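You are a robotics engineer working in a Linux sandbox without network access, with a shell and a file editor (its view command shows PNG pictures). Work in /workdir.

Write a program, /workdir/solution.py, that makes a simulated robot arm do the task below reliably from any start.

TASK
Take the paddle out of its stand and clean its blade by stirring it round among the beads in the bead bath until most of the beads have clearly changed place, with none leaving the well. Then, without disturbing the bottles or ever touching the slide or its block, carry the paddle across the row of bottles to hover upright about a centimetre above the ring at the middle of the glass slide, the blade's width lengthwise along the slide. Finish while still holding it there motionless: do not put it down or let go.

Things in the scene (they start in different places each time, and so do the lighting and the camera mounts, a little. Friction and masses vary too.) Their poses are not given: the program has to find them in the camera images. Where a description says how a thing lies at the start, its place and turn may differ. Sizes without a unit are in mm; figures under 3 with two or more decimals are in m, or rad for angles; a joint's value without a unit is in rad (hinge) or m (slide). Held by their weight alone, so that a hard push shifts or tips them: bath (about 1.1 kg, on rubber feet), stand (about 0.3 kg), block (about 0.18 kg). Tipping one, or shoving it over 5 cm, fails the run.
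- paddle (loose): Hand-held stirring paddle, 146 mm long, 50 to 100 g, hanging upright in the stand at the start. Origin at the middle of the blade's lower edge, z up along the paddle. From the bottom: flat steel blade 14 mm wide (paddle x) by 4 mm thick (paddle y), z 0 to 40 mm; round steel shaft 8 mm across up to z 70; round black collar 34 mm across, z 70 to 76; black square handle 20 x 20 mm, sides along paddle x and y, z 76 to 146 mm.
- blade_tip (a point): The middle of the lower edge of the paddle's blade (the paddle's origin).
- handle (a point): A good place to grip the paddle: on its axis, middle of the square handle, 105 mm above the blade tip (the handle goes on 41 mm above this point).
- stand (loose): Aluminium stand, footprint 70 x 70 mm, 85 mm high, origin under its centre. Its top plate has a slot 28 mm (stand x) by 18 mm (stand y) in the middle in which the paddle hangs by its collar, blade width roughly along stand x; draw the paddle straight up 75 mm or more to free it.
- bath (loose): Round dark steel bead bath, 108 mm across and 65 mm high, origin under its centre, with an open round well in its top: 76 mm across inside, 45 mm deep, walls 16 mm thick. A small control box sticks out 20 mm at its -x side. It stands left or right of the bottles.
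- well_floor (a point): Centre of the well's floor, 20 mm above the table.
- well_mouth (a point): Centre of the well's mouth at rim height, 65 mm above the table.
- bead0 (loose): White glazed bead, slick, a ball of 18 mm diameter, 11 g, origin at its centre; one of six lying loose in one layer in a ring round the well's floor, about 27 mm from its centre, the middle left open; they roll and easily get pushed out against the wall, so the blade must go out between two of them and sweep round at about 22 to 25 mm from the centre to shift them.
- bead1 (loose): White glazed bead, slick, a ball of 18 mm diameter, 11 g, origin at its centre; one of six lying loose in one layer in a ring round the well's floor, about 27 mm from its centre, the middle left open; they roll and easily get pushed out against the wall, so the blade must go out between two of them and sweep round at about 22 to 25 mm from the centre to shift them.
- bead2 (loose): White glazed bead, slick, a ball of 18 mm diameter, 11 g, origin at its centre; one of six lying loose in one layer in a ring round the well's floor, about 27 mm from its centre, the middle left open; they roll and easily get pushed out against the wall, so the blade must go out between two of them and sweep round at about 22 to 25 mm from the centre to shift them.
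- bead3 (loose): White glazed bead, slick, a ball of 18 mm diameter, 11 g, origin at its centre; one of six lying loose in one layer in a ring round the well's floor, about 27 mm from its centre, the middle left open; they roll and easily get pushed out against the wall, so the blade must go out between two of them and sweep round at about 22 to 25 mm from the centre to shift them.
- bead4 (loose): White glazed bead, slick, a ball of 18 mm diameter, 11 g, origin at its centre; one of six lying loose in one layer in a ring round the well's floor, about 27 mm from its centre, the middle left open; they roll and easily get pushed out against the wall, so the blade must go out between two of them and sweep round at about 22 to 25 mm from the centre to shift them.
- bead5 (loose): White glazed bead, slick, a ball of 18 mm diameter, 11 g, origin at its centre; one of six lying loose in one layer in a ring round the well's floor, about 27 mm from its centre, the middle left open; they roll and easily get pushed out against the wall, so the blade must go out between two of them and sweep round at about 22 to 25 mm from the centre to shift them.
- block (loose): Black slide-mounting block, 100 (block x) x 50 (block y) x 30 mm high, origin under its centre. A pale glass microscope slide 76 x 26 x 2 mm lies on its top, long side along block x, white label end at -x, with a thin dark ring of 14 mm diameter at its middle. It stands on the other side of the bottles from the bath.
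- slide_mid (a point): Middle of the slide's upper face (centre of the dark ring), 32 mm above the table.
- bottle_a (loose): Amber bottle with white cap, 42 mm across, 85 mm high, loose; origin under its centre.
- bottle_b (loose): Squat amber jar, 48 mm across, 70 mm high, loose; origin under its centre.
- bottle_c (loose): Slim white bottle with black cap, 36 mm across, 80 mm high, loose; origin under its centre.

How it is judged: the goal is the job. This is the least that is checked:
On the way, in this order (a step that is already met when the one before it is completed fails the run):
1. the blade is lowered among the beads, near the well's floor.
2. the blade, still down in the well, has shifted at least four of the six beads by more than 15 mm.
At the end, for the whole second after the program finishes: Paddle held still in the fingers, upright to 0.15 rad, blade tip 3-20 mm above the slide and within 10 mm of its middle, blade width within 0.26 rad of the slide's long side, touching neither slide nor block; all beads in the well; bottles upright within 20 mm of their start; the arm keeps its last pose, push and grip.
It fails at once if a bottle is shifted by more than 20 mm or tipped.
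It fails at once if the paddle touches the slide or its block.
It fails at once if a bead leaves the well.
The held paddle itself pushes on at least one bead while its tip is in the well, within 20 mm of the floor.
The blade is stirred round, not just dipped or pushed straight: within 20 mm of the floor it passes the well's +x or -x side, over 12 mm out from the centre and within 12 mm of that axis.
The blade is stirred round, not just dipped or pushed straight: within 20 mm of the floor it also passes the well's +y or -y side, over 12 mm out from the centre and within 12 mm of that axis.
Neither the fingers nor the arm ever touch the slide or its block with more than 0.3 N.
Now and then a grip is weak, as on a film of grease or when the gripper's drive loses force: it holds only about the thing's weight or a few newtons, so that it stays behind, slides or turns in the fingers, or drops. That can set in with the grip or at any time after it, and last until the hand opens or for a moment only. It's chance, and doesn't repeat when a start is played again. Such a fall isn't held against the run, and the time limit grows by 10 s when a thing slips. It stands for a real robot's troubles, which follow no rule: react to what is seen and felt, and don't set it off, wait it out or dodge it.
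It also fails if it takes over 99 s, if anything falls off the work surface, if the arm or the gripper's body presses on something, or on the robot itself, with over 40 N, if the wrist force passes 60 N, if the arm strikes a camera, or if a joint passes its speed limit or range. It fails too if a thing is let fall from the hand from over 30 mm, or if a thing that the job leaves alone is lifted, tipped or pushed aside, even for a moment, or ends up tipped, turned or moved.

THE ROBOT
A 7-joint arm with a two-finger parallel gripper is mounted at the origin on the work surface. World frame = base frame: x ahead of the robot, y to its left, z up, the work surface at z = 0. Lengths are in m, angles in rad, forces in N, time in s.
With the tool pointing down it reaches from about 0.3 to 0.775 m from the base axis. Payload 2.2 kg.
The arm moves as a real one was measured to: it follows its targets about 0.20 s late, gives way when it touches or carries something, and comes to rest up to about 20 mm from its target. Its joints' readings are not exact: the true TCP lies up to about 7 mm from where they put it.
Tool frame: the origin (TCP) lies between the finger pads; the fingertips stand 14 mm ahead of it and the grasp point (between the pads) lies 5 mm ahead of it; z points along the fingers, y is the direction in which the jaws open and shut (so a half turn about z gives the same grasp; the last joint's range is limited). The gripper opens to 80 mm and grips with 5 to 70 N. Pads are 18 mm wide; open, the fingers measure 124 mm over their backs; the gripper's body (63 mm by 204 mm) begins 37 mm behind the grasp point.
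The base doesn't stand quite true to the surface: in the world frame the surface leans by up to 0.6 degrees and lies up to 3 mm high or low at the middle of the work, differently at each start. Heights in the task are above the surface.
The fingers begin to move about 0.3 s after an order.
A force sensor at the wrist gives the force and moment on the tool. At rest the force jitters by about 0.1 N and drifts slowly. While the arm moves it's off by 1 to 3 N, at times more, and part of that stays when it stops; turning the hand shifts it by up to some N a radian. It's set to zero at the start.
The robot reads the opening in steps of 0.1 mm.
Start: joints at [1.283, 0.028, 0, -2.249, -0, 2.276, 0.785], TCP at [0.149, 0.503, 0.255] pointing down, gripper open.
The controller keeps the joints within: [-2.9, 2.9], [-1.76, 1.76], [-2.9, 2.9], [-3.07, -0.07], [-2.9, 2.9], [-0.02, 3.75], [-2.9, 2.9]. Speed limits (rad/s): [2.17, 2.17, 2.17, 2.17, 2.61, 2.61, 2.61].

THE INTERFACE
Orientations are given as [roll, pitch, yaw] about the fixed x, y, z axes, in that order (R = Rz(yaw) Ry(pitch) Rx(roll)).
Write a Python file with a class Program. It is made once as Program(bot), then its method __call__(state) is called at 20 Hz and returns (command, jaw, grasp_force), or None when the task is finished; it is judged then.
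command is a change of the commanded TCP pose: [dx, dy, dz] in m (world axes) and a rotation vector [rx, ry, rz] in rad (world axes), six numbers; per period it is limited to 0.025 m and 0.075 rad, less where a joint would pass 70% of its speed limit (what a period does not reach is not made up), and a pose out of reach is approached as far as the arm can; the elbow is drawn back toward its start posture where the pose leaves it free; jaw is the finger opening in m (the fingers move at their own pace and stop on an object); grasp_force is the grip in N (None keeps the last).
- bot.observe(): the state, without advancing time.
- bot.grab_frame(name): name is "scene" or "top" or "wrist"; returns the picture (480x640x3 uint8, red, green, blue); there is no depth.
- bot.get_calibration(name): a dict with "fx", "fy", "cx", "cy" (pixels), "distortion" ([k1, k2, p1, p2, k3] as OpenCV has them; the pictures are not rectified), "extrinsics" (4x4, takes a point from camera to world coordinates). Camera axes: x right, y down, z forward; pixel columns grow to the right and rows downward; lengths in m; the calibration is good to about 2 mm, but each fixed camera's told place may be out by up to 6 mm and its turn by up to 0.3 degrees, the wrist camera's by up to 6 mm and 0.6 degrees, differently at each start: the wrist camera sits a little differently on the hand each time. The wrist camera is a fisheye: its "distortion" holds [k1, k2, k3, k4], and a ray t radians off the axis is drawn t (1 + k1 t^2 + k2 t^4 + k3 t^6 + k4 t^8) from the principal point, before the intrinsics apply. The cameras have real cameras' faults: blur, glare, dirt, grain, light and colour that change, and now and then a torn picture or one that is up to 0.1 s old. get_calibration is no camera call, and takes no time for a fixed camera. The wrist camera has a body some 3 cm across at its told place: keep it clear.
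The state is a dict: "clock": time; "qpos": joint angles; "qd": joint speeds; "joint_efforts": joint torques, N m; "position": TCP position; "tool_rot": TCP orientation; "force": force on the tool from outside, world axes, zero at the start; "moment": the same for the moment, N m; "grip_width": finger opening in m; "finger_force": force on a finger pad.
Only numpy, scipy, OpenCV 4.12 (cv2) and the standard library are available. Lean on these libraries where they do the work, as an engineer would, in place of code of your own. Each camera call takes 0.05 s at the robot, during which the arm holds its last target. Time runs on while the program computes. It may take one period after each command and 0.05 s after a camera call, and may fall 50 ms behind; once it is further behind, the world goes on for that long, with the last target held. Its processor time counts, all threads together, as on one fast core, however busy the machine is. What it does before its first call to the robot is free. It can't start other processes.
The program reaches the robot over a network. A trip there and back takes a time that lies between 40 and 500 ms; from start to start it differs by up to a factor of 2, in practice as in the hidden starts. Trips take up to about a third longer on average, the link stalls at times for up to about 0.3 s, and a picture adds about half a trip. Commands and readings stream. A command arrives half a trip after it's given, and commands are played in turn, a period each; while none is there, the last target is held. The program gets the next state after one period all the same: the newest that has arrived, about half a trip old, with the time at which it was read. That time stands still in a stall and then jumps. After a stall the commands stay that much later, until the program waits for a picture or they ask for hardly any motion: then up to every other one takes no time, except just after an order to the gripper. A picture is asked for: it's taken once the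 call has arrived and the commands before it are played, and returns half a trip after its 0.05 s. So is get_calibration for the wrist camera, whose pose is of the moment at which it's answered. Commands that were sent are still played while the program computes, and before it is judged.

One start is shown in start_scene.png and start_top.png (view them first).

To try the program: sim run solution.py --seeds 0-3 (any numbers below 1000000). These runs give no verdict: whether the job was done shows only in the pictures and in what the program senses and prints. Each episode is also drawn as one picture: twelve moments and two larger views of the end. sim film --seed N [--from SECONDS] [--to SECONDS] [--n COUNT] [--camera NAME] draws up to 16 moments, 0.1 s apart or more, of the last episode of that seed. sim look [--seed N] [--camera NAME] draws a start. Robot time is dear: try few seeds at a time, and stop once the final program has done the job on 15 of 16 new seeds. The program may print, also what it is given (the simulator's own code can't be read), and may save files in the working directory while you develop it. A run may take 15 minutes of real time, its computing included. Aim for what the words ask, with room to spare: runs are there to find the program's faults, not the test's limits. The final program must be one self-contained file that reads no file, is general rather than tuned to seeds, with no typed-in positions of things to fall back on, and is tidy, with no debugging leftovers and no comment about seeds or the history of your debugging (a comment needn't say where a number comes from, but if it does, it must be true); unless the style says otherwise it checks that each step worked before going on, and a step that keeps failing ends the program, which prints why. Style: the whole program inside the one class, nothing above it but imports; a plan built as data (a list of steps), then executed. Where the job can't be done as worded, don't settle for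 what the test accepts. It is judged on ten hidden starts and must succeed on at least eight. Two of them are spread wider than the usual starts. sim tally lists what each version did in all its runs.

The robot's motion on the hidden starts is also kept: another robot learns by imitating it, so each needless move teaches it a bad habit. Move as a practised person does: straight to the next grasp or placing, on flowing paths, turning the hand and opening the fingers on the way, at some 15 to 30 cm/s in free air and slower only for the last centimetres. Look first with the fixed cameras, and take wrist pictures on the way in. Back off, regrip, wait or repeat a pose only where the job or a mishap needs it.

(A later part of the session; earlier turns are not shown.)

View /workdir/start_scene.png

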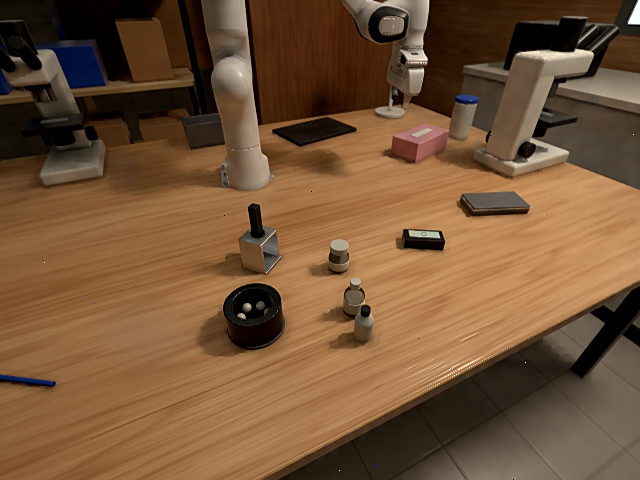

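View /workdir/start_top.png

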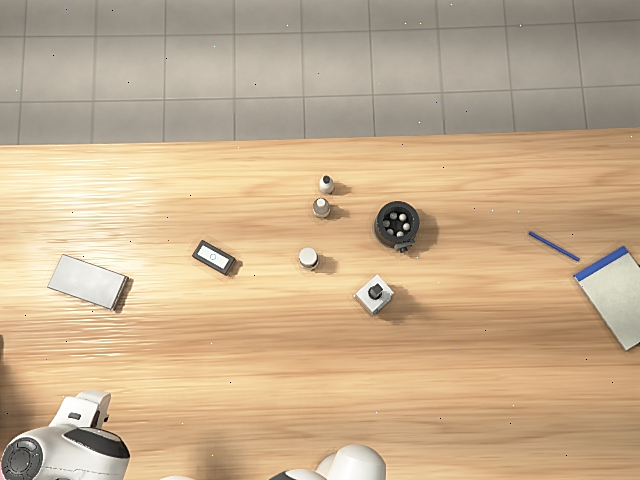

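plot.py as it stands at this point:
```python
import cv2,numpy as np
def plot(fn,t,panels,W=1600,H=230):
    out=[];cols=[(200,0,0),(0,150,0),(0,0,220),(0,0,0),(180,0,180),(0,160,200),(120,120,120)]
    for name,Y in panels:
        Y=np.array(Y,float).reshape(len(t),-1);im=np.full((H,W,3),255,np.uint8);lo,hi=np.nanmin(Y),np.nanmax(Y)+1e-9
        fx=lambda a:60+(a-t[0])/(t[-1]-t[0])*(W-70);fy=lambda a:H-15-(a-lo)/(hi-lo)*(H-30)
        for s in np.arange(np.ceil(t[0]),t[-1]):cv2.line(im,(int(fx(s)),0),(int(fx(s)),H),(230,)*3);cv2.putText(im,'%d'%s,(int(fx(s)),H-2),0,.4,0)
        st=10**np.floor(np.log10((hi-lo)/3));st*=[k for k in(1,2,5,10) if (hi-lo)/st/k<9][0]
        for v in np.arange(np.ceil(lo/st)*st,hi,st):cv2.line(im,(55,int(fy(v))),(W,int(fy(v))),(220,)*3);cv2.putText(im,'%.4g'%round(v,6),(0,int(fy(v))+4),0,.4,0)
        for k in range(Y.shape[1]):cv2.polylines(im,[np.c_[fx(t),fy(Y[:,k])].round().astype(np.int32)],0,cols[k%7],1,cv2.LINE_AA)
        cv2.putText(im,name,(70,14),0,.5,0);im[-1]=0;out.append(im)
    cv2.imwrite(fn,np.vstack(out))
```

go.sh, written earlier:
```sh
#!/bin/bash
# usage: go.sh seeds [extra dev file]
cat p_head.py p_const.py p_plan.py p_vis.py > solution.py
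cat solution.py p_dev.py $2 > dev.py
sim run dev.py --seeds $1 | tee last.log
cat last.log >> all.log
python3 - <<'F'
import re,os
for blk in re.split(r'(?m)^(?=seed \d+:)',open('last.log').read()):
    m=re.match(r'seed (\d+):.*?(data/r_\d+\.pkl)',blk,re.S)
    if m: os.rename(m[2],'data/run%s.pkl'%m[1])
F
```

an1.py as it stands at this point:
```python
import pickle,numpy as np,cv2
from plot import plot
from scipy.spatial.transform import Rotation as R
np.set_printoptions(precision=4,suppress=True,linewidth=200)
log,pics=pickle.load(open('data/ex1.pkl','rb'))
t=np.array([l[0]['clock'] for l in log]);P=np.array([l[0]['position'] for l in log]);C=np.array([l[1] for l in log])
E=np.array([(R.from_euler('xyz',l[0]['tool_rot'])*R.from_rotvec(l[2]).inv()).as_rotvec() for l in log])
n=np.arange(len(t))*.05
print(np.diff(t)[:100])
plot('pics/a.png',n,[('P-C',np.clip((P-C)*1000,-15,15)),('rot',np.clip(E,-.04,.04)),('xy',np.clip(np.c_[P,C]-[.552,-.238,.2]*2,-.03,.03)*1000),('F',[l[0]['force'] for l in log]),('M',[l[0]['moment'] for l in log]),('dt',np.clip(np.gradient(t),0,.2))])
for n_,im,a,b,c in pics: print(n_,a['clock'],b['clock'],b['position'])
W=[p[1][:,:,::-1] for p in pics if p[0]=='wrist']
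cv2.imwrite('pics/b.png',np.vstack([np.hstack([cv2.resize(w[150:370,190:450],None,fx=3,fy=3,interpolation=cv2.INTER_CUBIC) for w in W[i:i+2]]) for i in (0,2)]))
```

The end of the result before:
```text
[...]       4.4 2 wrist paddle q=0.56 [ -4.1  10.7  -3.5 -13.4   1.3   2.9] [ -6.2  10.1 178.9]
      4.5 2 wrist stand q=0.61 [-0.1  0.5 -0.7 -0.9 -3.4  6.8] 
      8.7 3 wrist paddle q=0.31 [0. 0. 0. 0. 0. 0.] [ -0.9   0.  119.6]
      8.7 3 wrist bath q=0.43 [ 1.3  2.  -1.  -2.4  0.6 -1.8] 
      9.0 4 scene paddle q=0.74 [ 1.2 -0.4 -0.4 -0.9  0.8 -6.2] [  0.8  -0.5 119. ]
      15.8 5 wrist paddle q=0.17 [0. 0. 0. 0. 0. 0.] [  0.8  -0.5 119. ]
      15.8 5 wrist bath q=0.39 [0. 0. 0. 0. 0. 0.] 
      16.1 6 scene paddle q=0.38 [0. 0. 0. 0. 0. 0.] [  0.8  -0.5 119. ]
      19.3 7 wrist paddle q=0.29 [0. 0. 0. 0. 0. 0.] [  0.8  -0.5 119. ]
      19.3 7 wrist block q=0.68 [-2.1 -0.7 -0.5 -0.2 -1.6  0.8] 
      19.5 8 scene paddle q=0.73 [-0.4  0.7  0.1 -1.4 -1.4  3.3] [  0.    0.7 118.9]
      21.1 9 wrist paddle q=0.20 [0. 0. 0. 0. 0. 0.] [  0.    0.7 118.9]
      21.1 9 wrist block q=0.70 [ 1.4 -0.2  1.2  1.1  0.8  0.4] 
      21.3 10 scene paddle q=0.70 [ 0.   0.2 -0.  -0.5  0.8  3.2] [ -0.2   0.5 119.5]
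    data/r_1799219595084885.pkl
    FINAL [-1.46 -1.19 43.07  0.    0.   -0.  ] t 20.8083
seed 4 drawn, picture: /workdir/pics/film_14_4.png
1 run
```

```bash
cd /workdir; cat > show.py <<'E'
import pickle,sys
from plot import plot
exec(open('solution.py').read())
np.set_printoptions(precision=3,suppress=True,linewidth=200)
def load(seed):
    L=pickle.load(open(f'data/run{seed}.pkl','rb'));p=Program(None);p.lenses=L['lenses'];return L,p
def setpic(p,x,key='after'):
    p.map=SimpleNamespace(**copy.deepcopy(x.get(key,x['map'])));p.joints=x['st']['qpos'];p.shapes['tool']=p.hand_shape(x['st']['grip_width'])
    return SimpleNamespace(camera=x['cam'],image=x['im'])
def draw(p,v,names,half=55,f=3.6,dots=True):
    M=p.relative(names[0],v.camera)[0];c=p.project(v.camera,M,np.array([[0,0,.055]]))[0].astype(int);c=np.clip(c,half,[640-half,480-half])
    im=v.image[c[1]-half:c[1]+half,c[0]-half:c[0]+half,::-1]
    im=cv2.resize((255*(im/255.)**.75).astype(np.uint8),None,fx=f,fy=f,interpolation=cv2.INTER_CUBIC)
    for n,col in zip(names*dots,[(0,255,0),(255,0,255),(0,0,255),(255,255,0)]):
        if n not in p.map.pose: continue
        M=p.relative(n,v.camera)[0];pts=p.outline(n,v.camera,M)[0]
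        if len(pts):
          for a in (p.project(v.camera,M,pts)-c+half+.5)*f-.5: cv2.circle(im,tuple(a.round().astype(int)),1,col,-1)
    return im
def grid(ims,n):
    ims=ims+[ims[0]*0]*(-len(ims)%n);return np.vstack([np.hstack(ims[i:i+n]) for i in range(0,len(ims),n)])
if __name__=='__main__':
    L,p=load(sys.argv[1]);ims=[]
    for k,x in enumerate(L['pics']):
        if k<2: continue
        v=setpic(p,x);im=draw(p,v,['paddle','bath','block','stand'],*((55,3.6) if x['cam']=='wrist' else (44,4.5)));cv2.putText(im,'%d %.1f'%(k,x['st']['clock']),(5,15),0,.5,(255,255,255));ims.append(im)
    cv2.imwrite('pics/a.png',grid(ims,4))
    log=L['log'];t=np.array([l[0]['clock'] for l in log]);p.map=SimpleNamespace(**L['map'])
    held=p.map.pose['paddle'] if p.map.parent['paddle']=='tool' else p.pose((0,0,.12));B=p.world('bath')[0];tips=[];refs=[]
    for l in log:
        p.joints=l[0]['qpos'];p.posture=p.joints;tips.append((np.linalg.inv(B)@p.world('tool')[0]@held)[:3,3]);refs.append((np.linalg.inv(B)@p.true_pose(l[1])@held)[:3,3])
    tips=np.array(tips)*1000;refs=np.array(refs)*1000
    lag=min(np.arange(.2,.9,.02),key=lambda d:abs(np.interp(t-d,t,refs[:,1])-tips[:,1]).mean());print('lag',lag)
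    E=tips-np.array([np.interp(t-lag,t,r) for r in refs.T]).T
    plot('pics/b.png',t,[('tip err',np.clip(E,-8,8)),('radius,z',np.clip(np.c_[np.hypot(*tips.T[:2]),tips[:,2]-20,np.hypot(*refs.T[:2])],0,35)),('trim',[l[2]*[1000,1000,1000,100,100,100] for l in log]),('z, speed',np.c_[tips[:,2],np.linalg.norm(np.gradient(tips,axis=0),axis=1).clip(0,25)*20]),('F',[l[0]['force'] for l in log]),('grip',[(l[0]['grip_width']*1000,l[0]['finger_force']) for l in log])])
E
python3 show.py 4
```

View /workdir/pics/a.png

View /workdir/pics/b.png

View /workdir/pics/film_14_4.png

```text
lag 0.3799999999999999
```

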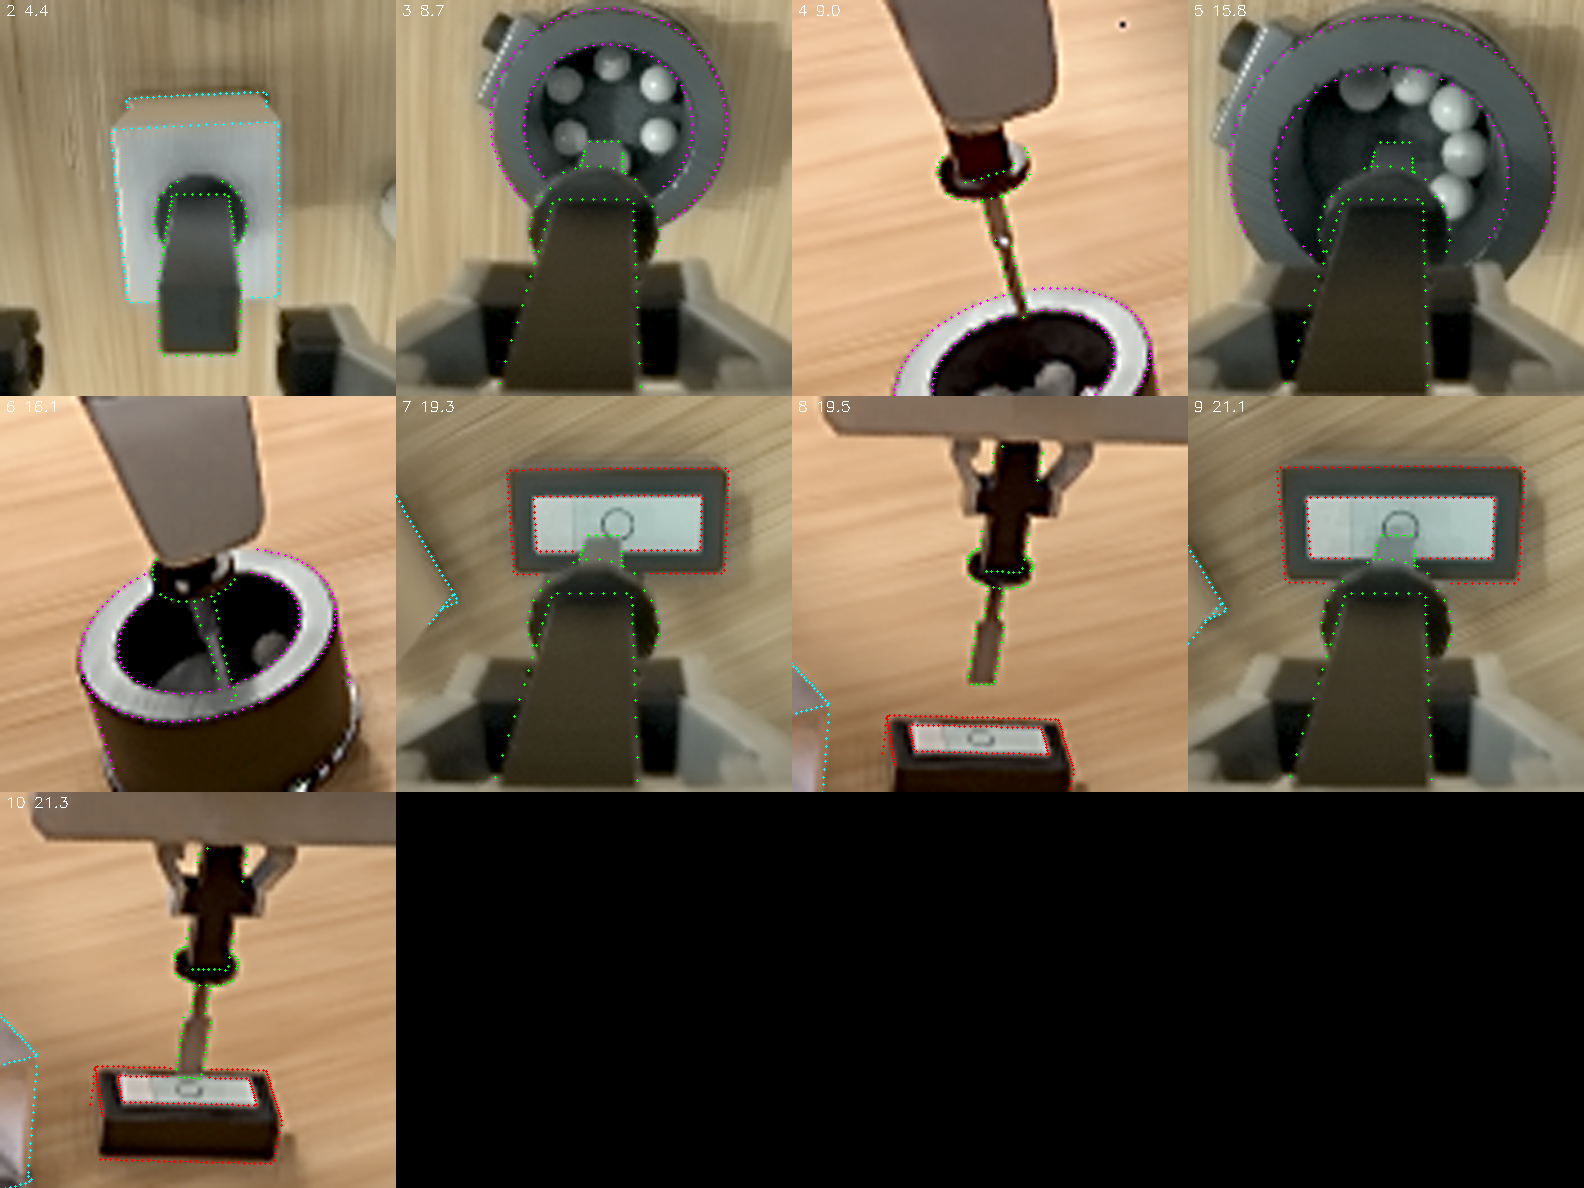

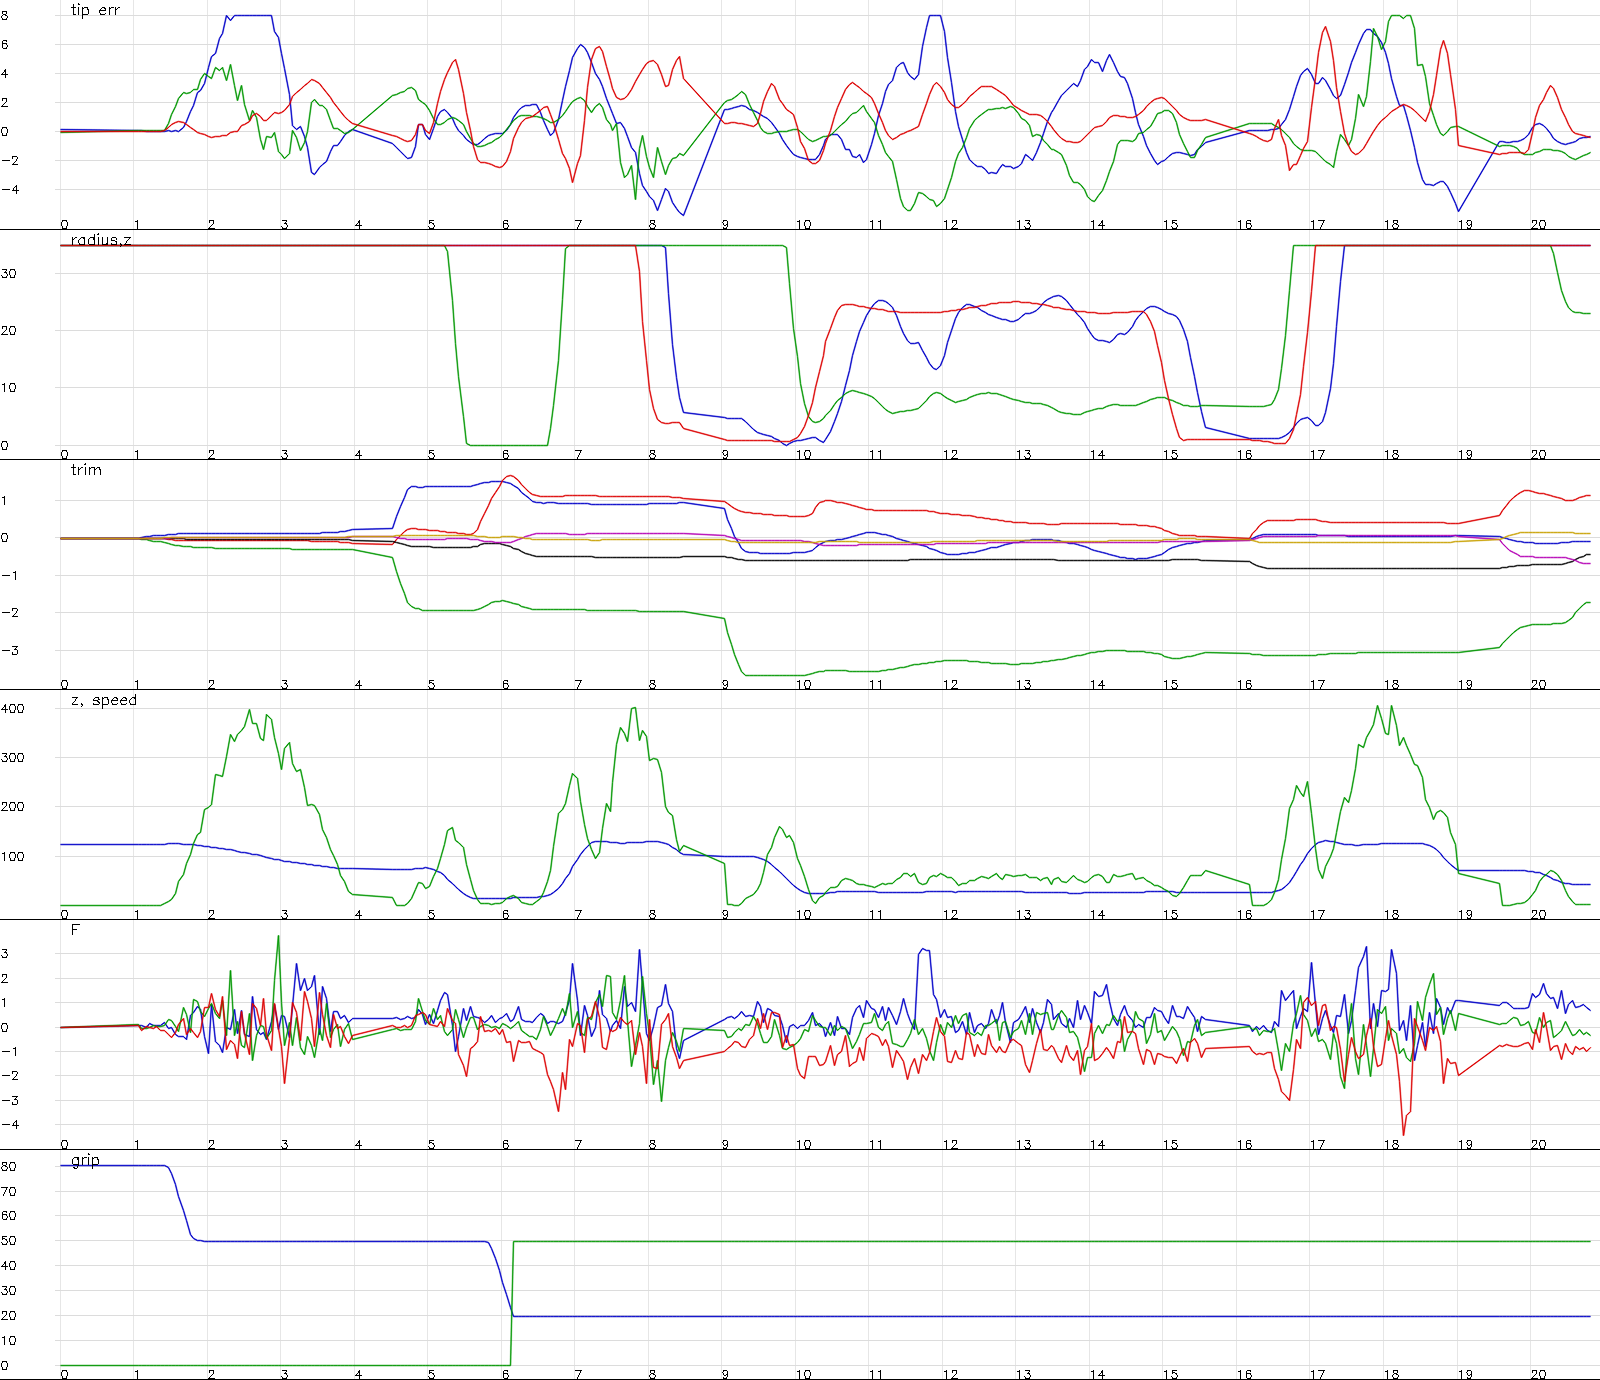

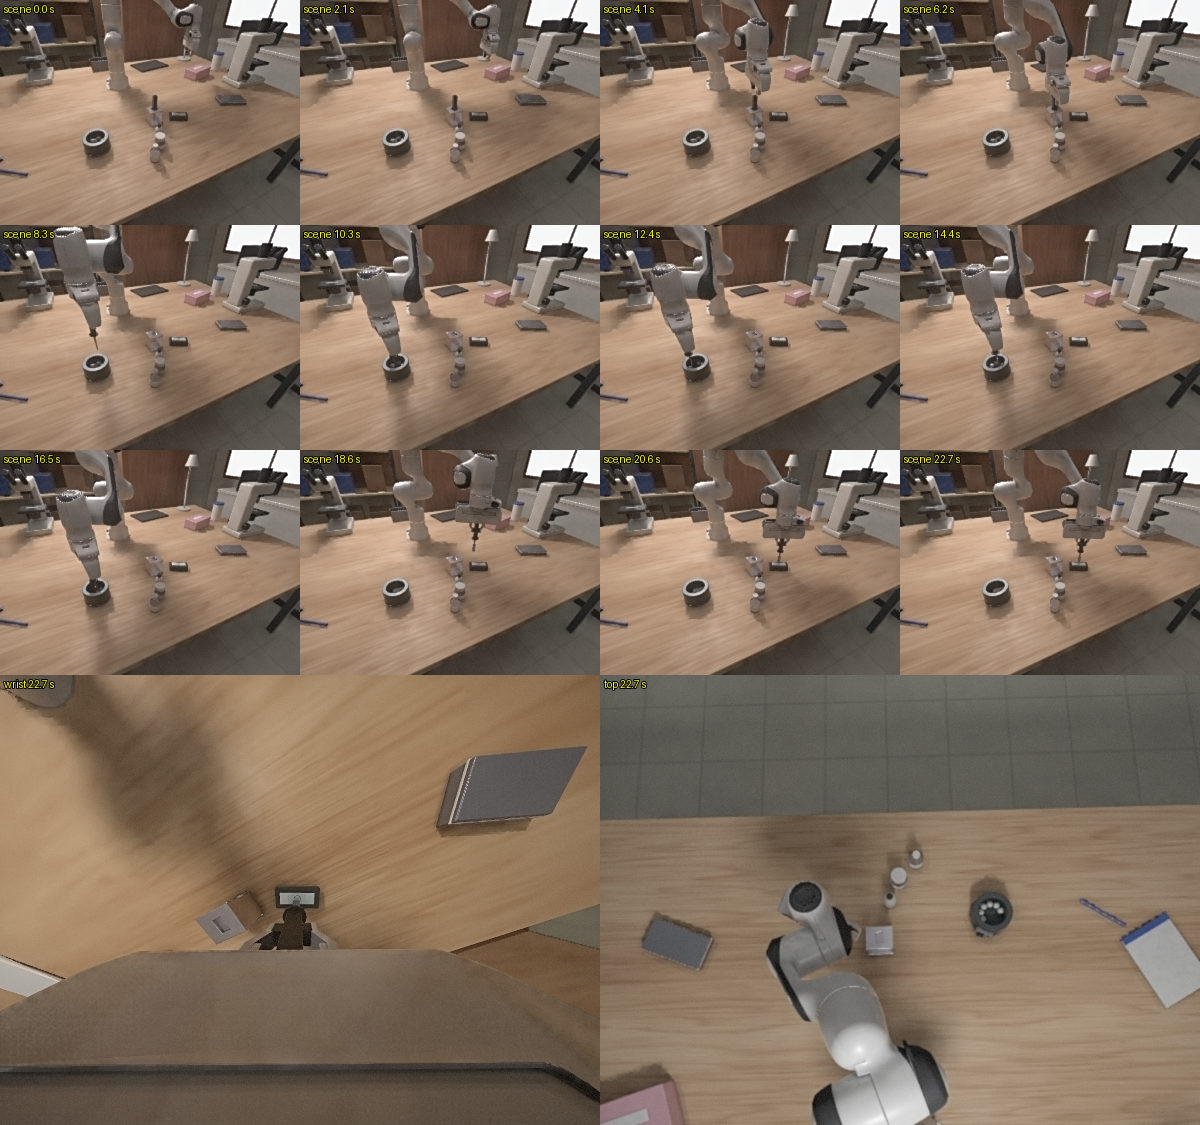

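```bash
cd /workdir; ./go.sh 0-3
```

```text
seed 0: ran (24.91 s, 0.29 s of it while the program computed)
  peaks (forces smoothed over 0.04 s; joint_speed as a share of its limit): {'wrist_N': 3.94, 'joint_speed': 0.42}
  printed:
      4.4 2 wrist tool q=0.67 [ 3.5 -2.3  0.9 -1.4  1.   2.9] [ 70.7   5.7 -77.4]
      4.4 2 wrist paddle q=0.50 [ -3.    5.3  -3.2  -5.1   1.  -19.4] [ -4.9   4.5 179.1]
      4.4 2 wrist stand q=0.61 [ 0.1  0.6 -0.6 -0.7  1.3  3.7] 
      9.2 3 wrist paddle q=0.33 [0. 0. 0. 0. 0. 0.] [ -0.4  -0.  118.2]
      9.2 3 wrist bath q=0.49 [ 0.5  3.1 -0.2 -2.2 -0.2 -1.5] 
      9.6 4 scene paddle q=0.58 [-0.3 -0.5 -0.2  1.9  3.9  2.7] [ -1.5  -0.3 118.2]
      16.6 5 wrist paddle q=0.24 [0. 0. 0. 0. 0. 0.] [ -1.5  -0.3 118.2]
      16.6 5 wrist bath q=0.47 [-0.2 -0.5  0.9  0.6 -0.2  0.2] 
      17.0 6 scene paddle q=0.30 [0. 0. 0. 0. 0. 0.] [ -1.4  -0.5 118.5]
      21.0 7 wrist paddle q=0.46 [-0.4  0.4 -0.1 -1.7  0.3 -0.6] [-1.800e+00 -1.000e-01  1.184e+02]
      21.0 7 wrist block q=0.57 [ 2.8  2.7  0.6 -2.7  1.1  7.9] 
      21.4 8 scene paddle q=0.63 [-0.4  0.  -0.1 -0.7 -5.6  1.2] [ -3.3   0.2 118.7]
      23.1 9 wrist paddle q=0.43 [-0.3 -0.  -0.1  0.2 -2.8 -0.9] [ -3.6   0.2 118.6]
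      23.1 9 wrist block q=0.55 [-0.3 -0.9  0.1  0.1  0.5  0.8] 
      23.5 10 scene paddle q=0.59 [-0.   0.  -0.  -0.3 -0.8  0. ] [ -3.5   0.3 118.5]
    data/r_1799219697332725.pkl
    FINAL [-1.190e+00  6.300e-01  4.226e+01  0.000e+00 -1.000e-02  3.140e+00] t 22.7083
seed 1: ran (22.91 s, 0.44 s of it while the program computed)
  peaks (forces smoothed over 0.04 s; joint_speed as a share of its limit): {'wrist_N': 3.67, 'joint_speed': 0.57}
  printed:
      4.8 2 wrist tool q=0.61 [ 2.4  3.7  0.5 -1.5  0.4  0.2] [ 69.6  11.7 -77.8]
      4.8 2 wrist paddle q=0.52 [ -4.5   9.4  -3.6 -11.1  -0.1  14.4] [ -8.2   9.  178.8]
      4.8 2 wrist stand q=0.66 [-0.8  0.1 -0.1 -0.9  0.8  9.7] 
      9.2 3 wrist paddle q=0.35 [0. 0. 0. 0. 0. 0.] [ -1.   -0.  120.2]
      9.2 3 wrist bath q=0.49 [ 2.1  3.8 -0.6 -4.1  1.3  3.2] 
      9.4 4 scene paddle q=0.64 [-0.4 -0.8 -0.4 -2.  -6.8  4.4] [ -2.8  -0.5 120.1]
      16.3 5 wrist paddle q=0.18 [0. 0. 0. 0. 0. 0.] [ -2.8  -0.5 120.1]
      16.3 5 wrist bath q=0.54 [ 0.6 -0.9 -0.1 -0.9 -0.  -0.8] 
      16.5 6 scene paddle q=0.29 [0. 0. 0. 0. 0. 0.] [ -2.3  -0.6 119.8]
      19.5 7 wrist paddle q=0.49 [-0.6  0.  -0.2  4.3 -3.3  2.5] [ -3.   -0.5 119.6]
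      19.5 7 wrist block q=0.58 [ 0.6  2.   0.7 -0.5  2.5 -0.9] 
      19.7 8 scene paddle q=0.69 [ 0.  -0.1 -0.1  3.6 -1.1 -1.8] [ -3.5  -0.8 119.8]
      21.3 9 wrist paddle q=0.49 [-0.1 -0.   0.   0.5 -1.1  0.7] [ -3.6  -0.9 119.8]
      21.3 9 wrist block q=0.58 [-0.5  0.2  0.1  0.   0.7 -0.4] 
      21.5 10 scene paddle q=0.70 [ 0.  -0.  -0.   1.1 -0.5 -1.6] [ -3.6  -0.9 119.8]
    data/r_1799219695595841.pkl
    FINAL [ 0.23 -0.3  43.74  0.    0.   -3.14] t 21.0333
seed 2: ran (6.27 s, 0.27 s of it while the program computed)
  peaks (forces smoothed over 0.04 s; joint_speed as a share of its limit): {'wrist_N': 0.57, 'joint_speed': 0.39}
  printed:
      4.9 2 wrist tool q=0.55 [ 4.1 -1.1 -0.6  2.3  0.8 -1.9] [ 71.2   6.8 -78.9]
      4.9 2 wrist paddle q=0.15 [0. 0. 0. 0. 0. 0.] [ -3.8  -0.4 182.3]
    4.6 s, take the paddle: the wrist camera does not see the handle
    data/r_1799219669780917.pkl
    FINAL [-161.95 -205.07   15.01    0.     -0.     -1.04] t 4.5833
seed 3: ran (24.26 s, 0.29 s of it while the program computed)
  peaks (forces smoothed over 0.04 s; joint_speed as a share of its limit): {'wrist_N': 3.89, 'joint_speed': 0.55}
  printed:
      4.3 2 wrist tool q=0.73 [-0.3 -0.6  1.9  0.6  0.1 -0.5] [ 66.8   7.3 -76.4]
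      4.3 2 wrist paddle q=0.51 [  5.5   9.2  -0.1 -14.8   1.   -6.3] [  2.8   9.4 182. ]
      4.3 2 wrist stand q=0.54 [-0.4  0.6 -0.1 -0.6  2.4 15.6] 
      9.1 3 wrist paddle q=0.38 [0. 0. 0. 0. 0. 0.] [ -0.4  -0.  117.9]
      9.1 3 wrist bath q=0.58 [ 3.3  3.1  0.6 -1.8  1.9  4. ] 
      9.4 4 scene paddle q=0.58 [-0.2 -0.8 -0.3 -2.8 -1.2  2.7] [ -2.2   0.4 118.1]
      16.3 5 wrist paddle q=0.18 [0. 0. 0. 0. 0. 0.] [ -2.2   0.4 118.1]
      16.3 5 wrist bath q=0.54 [ 0.  -0.4  0.3  0.4 -0.6 -0.4] 
      16.7 6 scene paddle q=0.32 [0. 0. 0. 0. 0. 0.] [ -2.    0.4 118.2]
      20.5 7 wrist paddle q=0.46 [-0.1 -0.  -0.   0.8 -4.7 -2.9] [ -2.2   0.4 118.2]
      20.5 7 wrist block q=0.60 [ 0.1 -0.4  0.2  0.6  0.3  1.6] 
      20.9 8 scene paddle q=0.63 [ 0.1  0.   0.  -0.1  1.4  0.4] [ -2.1   0.4 118.3]
      22.5 9 wrist paddle q=0.45 [-0.  -0.   0.   0.2 -0.3 -3.6] [ -2.1   0.4 118.3]
      22.5 9 wrist block q=0.58 [-0.6  0.4  0.3  0.1 -0.1  1. ] 
      22.9 10 scene paddle q=0.55 [ 0.1 -0.  -0.   0.4  0.4  0.7] [ -2.    0.3 118.3]
    data/r_1799219694935697.pkl
    FINAL [ 0.4  -0.25 42.78  0.    0.   -3.14] t 22.1667
seed 0 drawn, picture: /workdir/pics/film_18_0.png
seed 1 drawn, picture: /workdir/pics/film_18_1.png
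seed 2 drawn, picture: /workdir/pics/film_18_2.png
seed 3 drawn, picture: /workdir/pics/film_18_3.png
4 run
```

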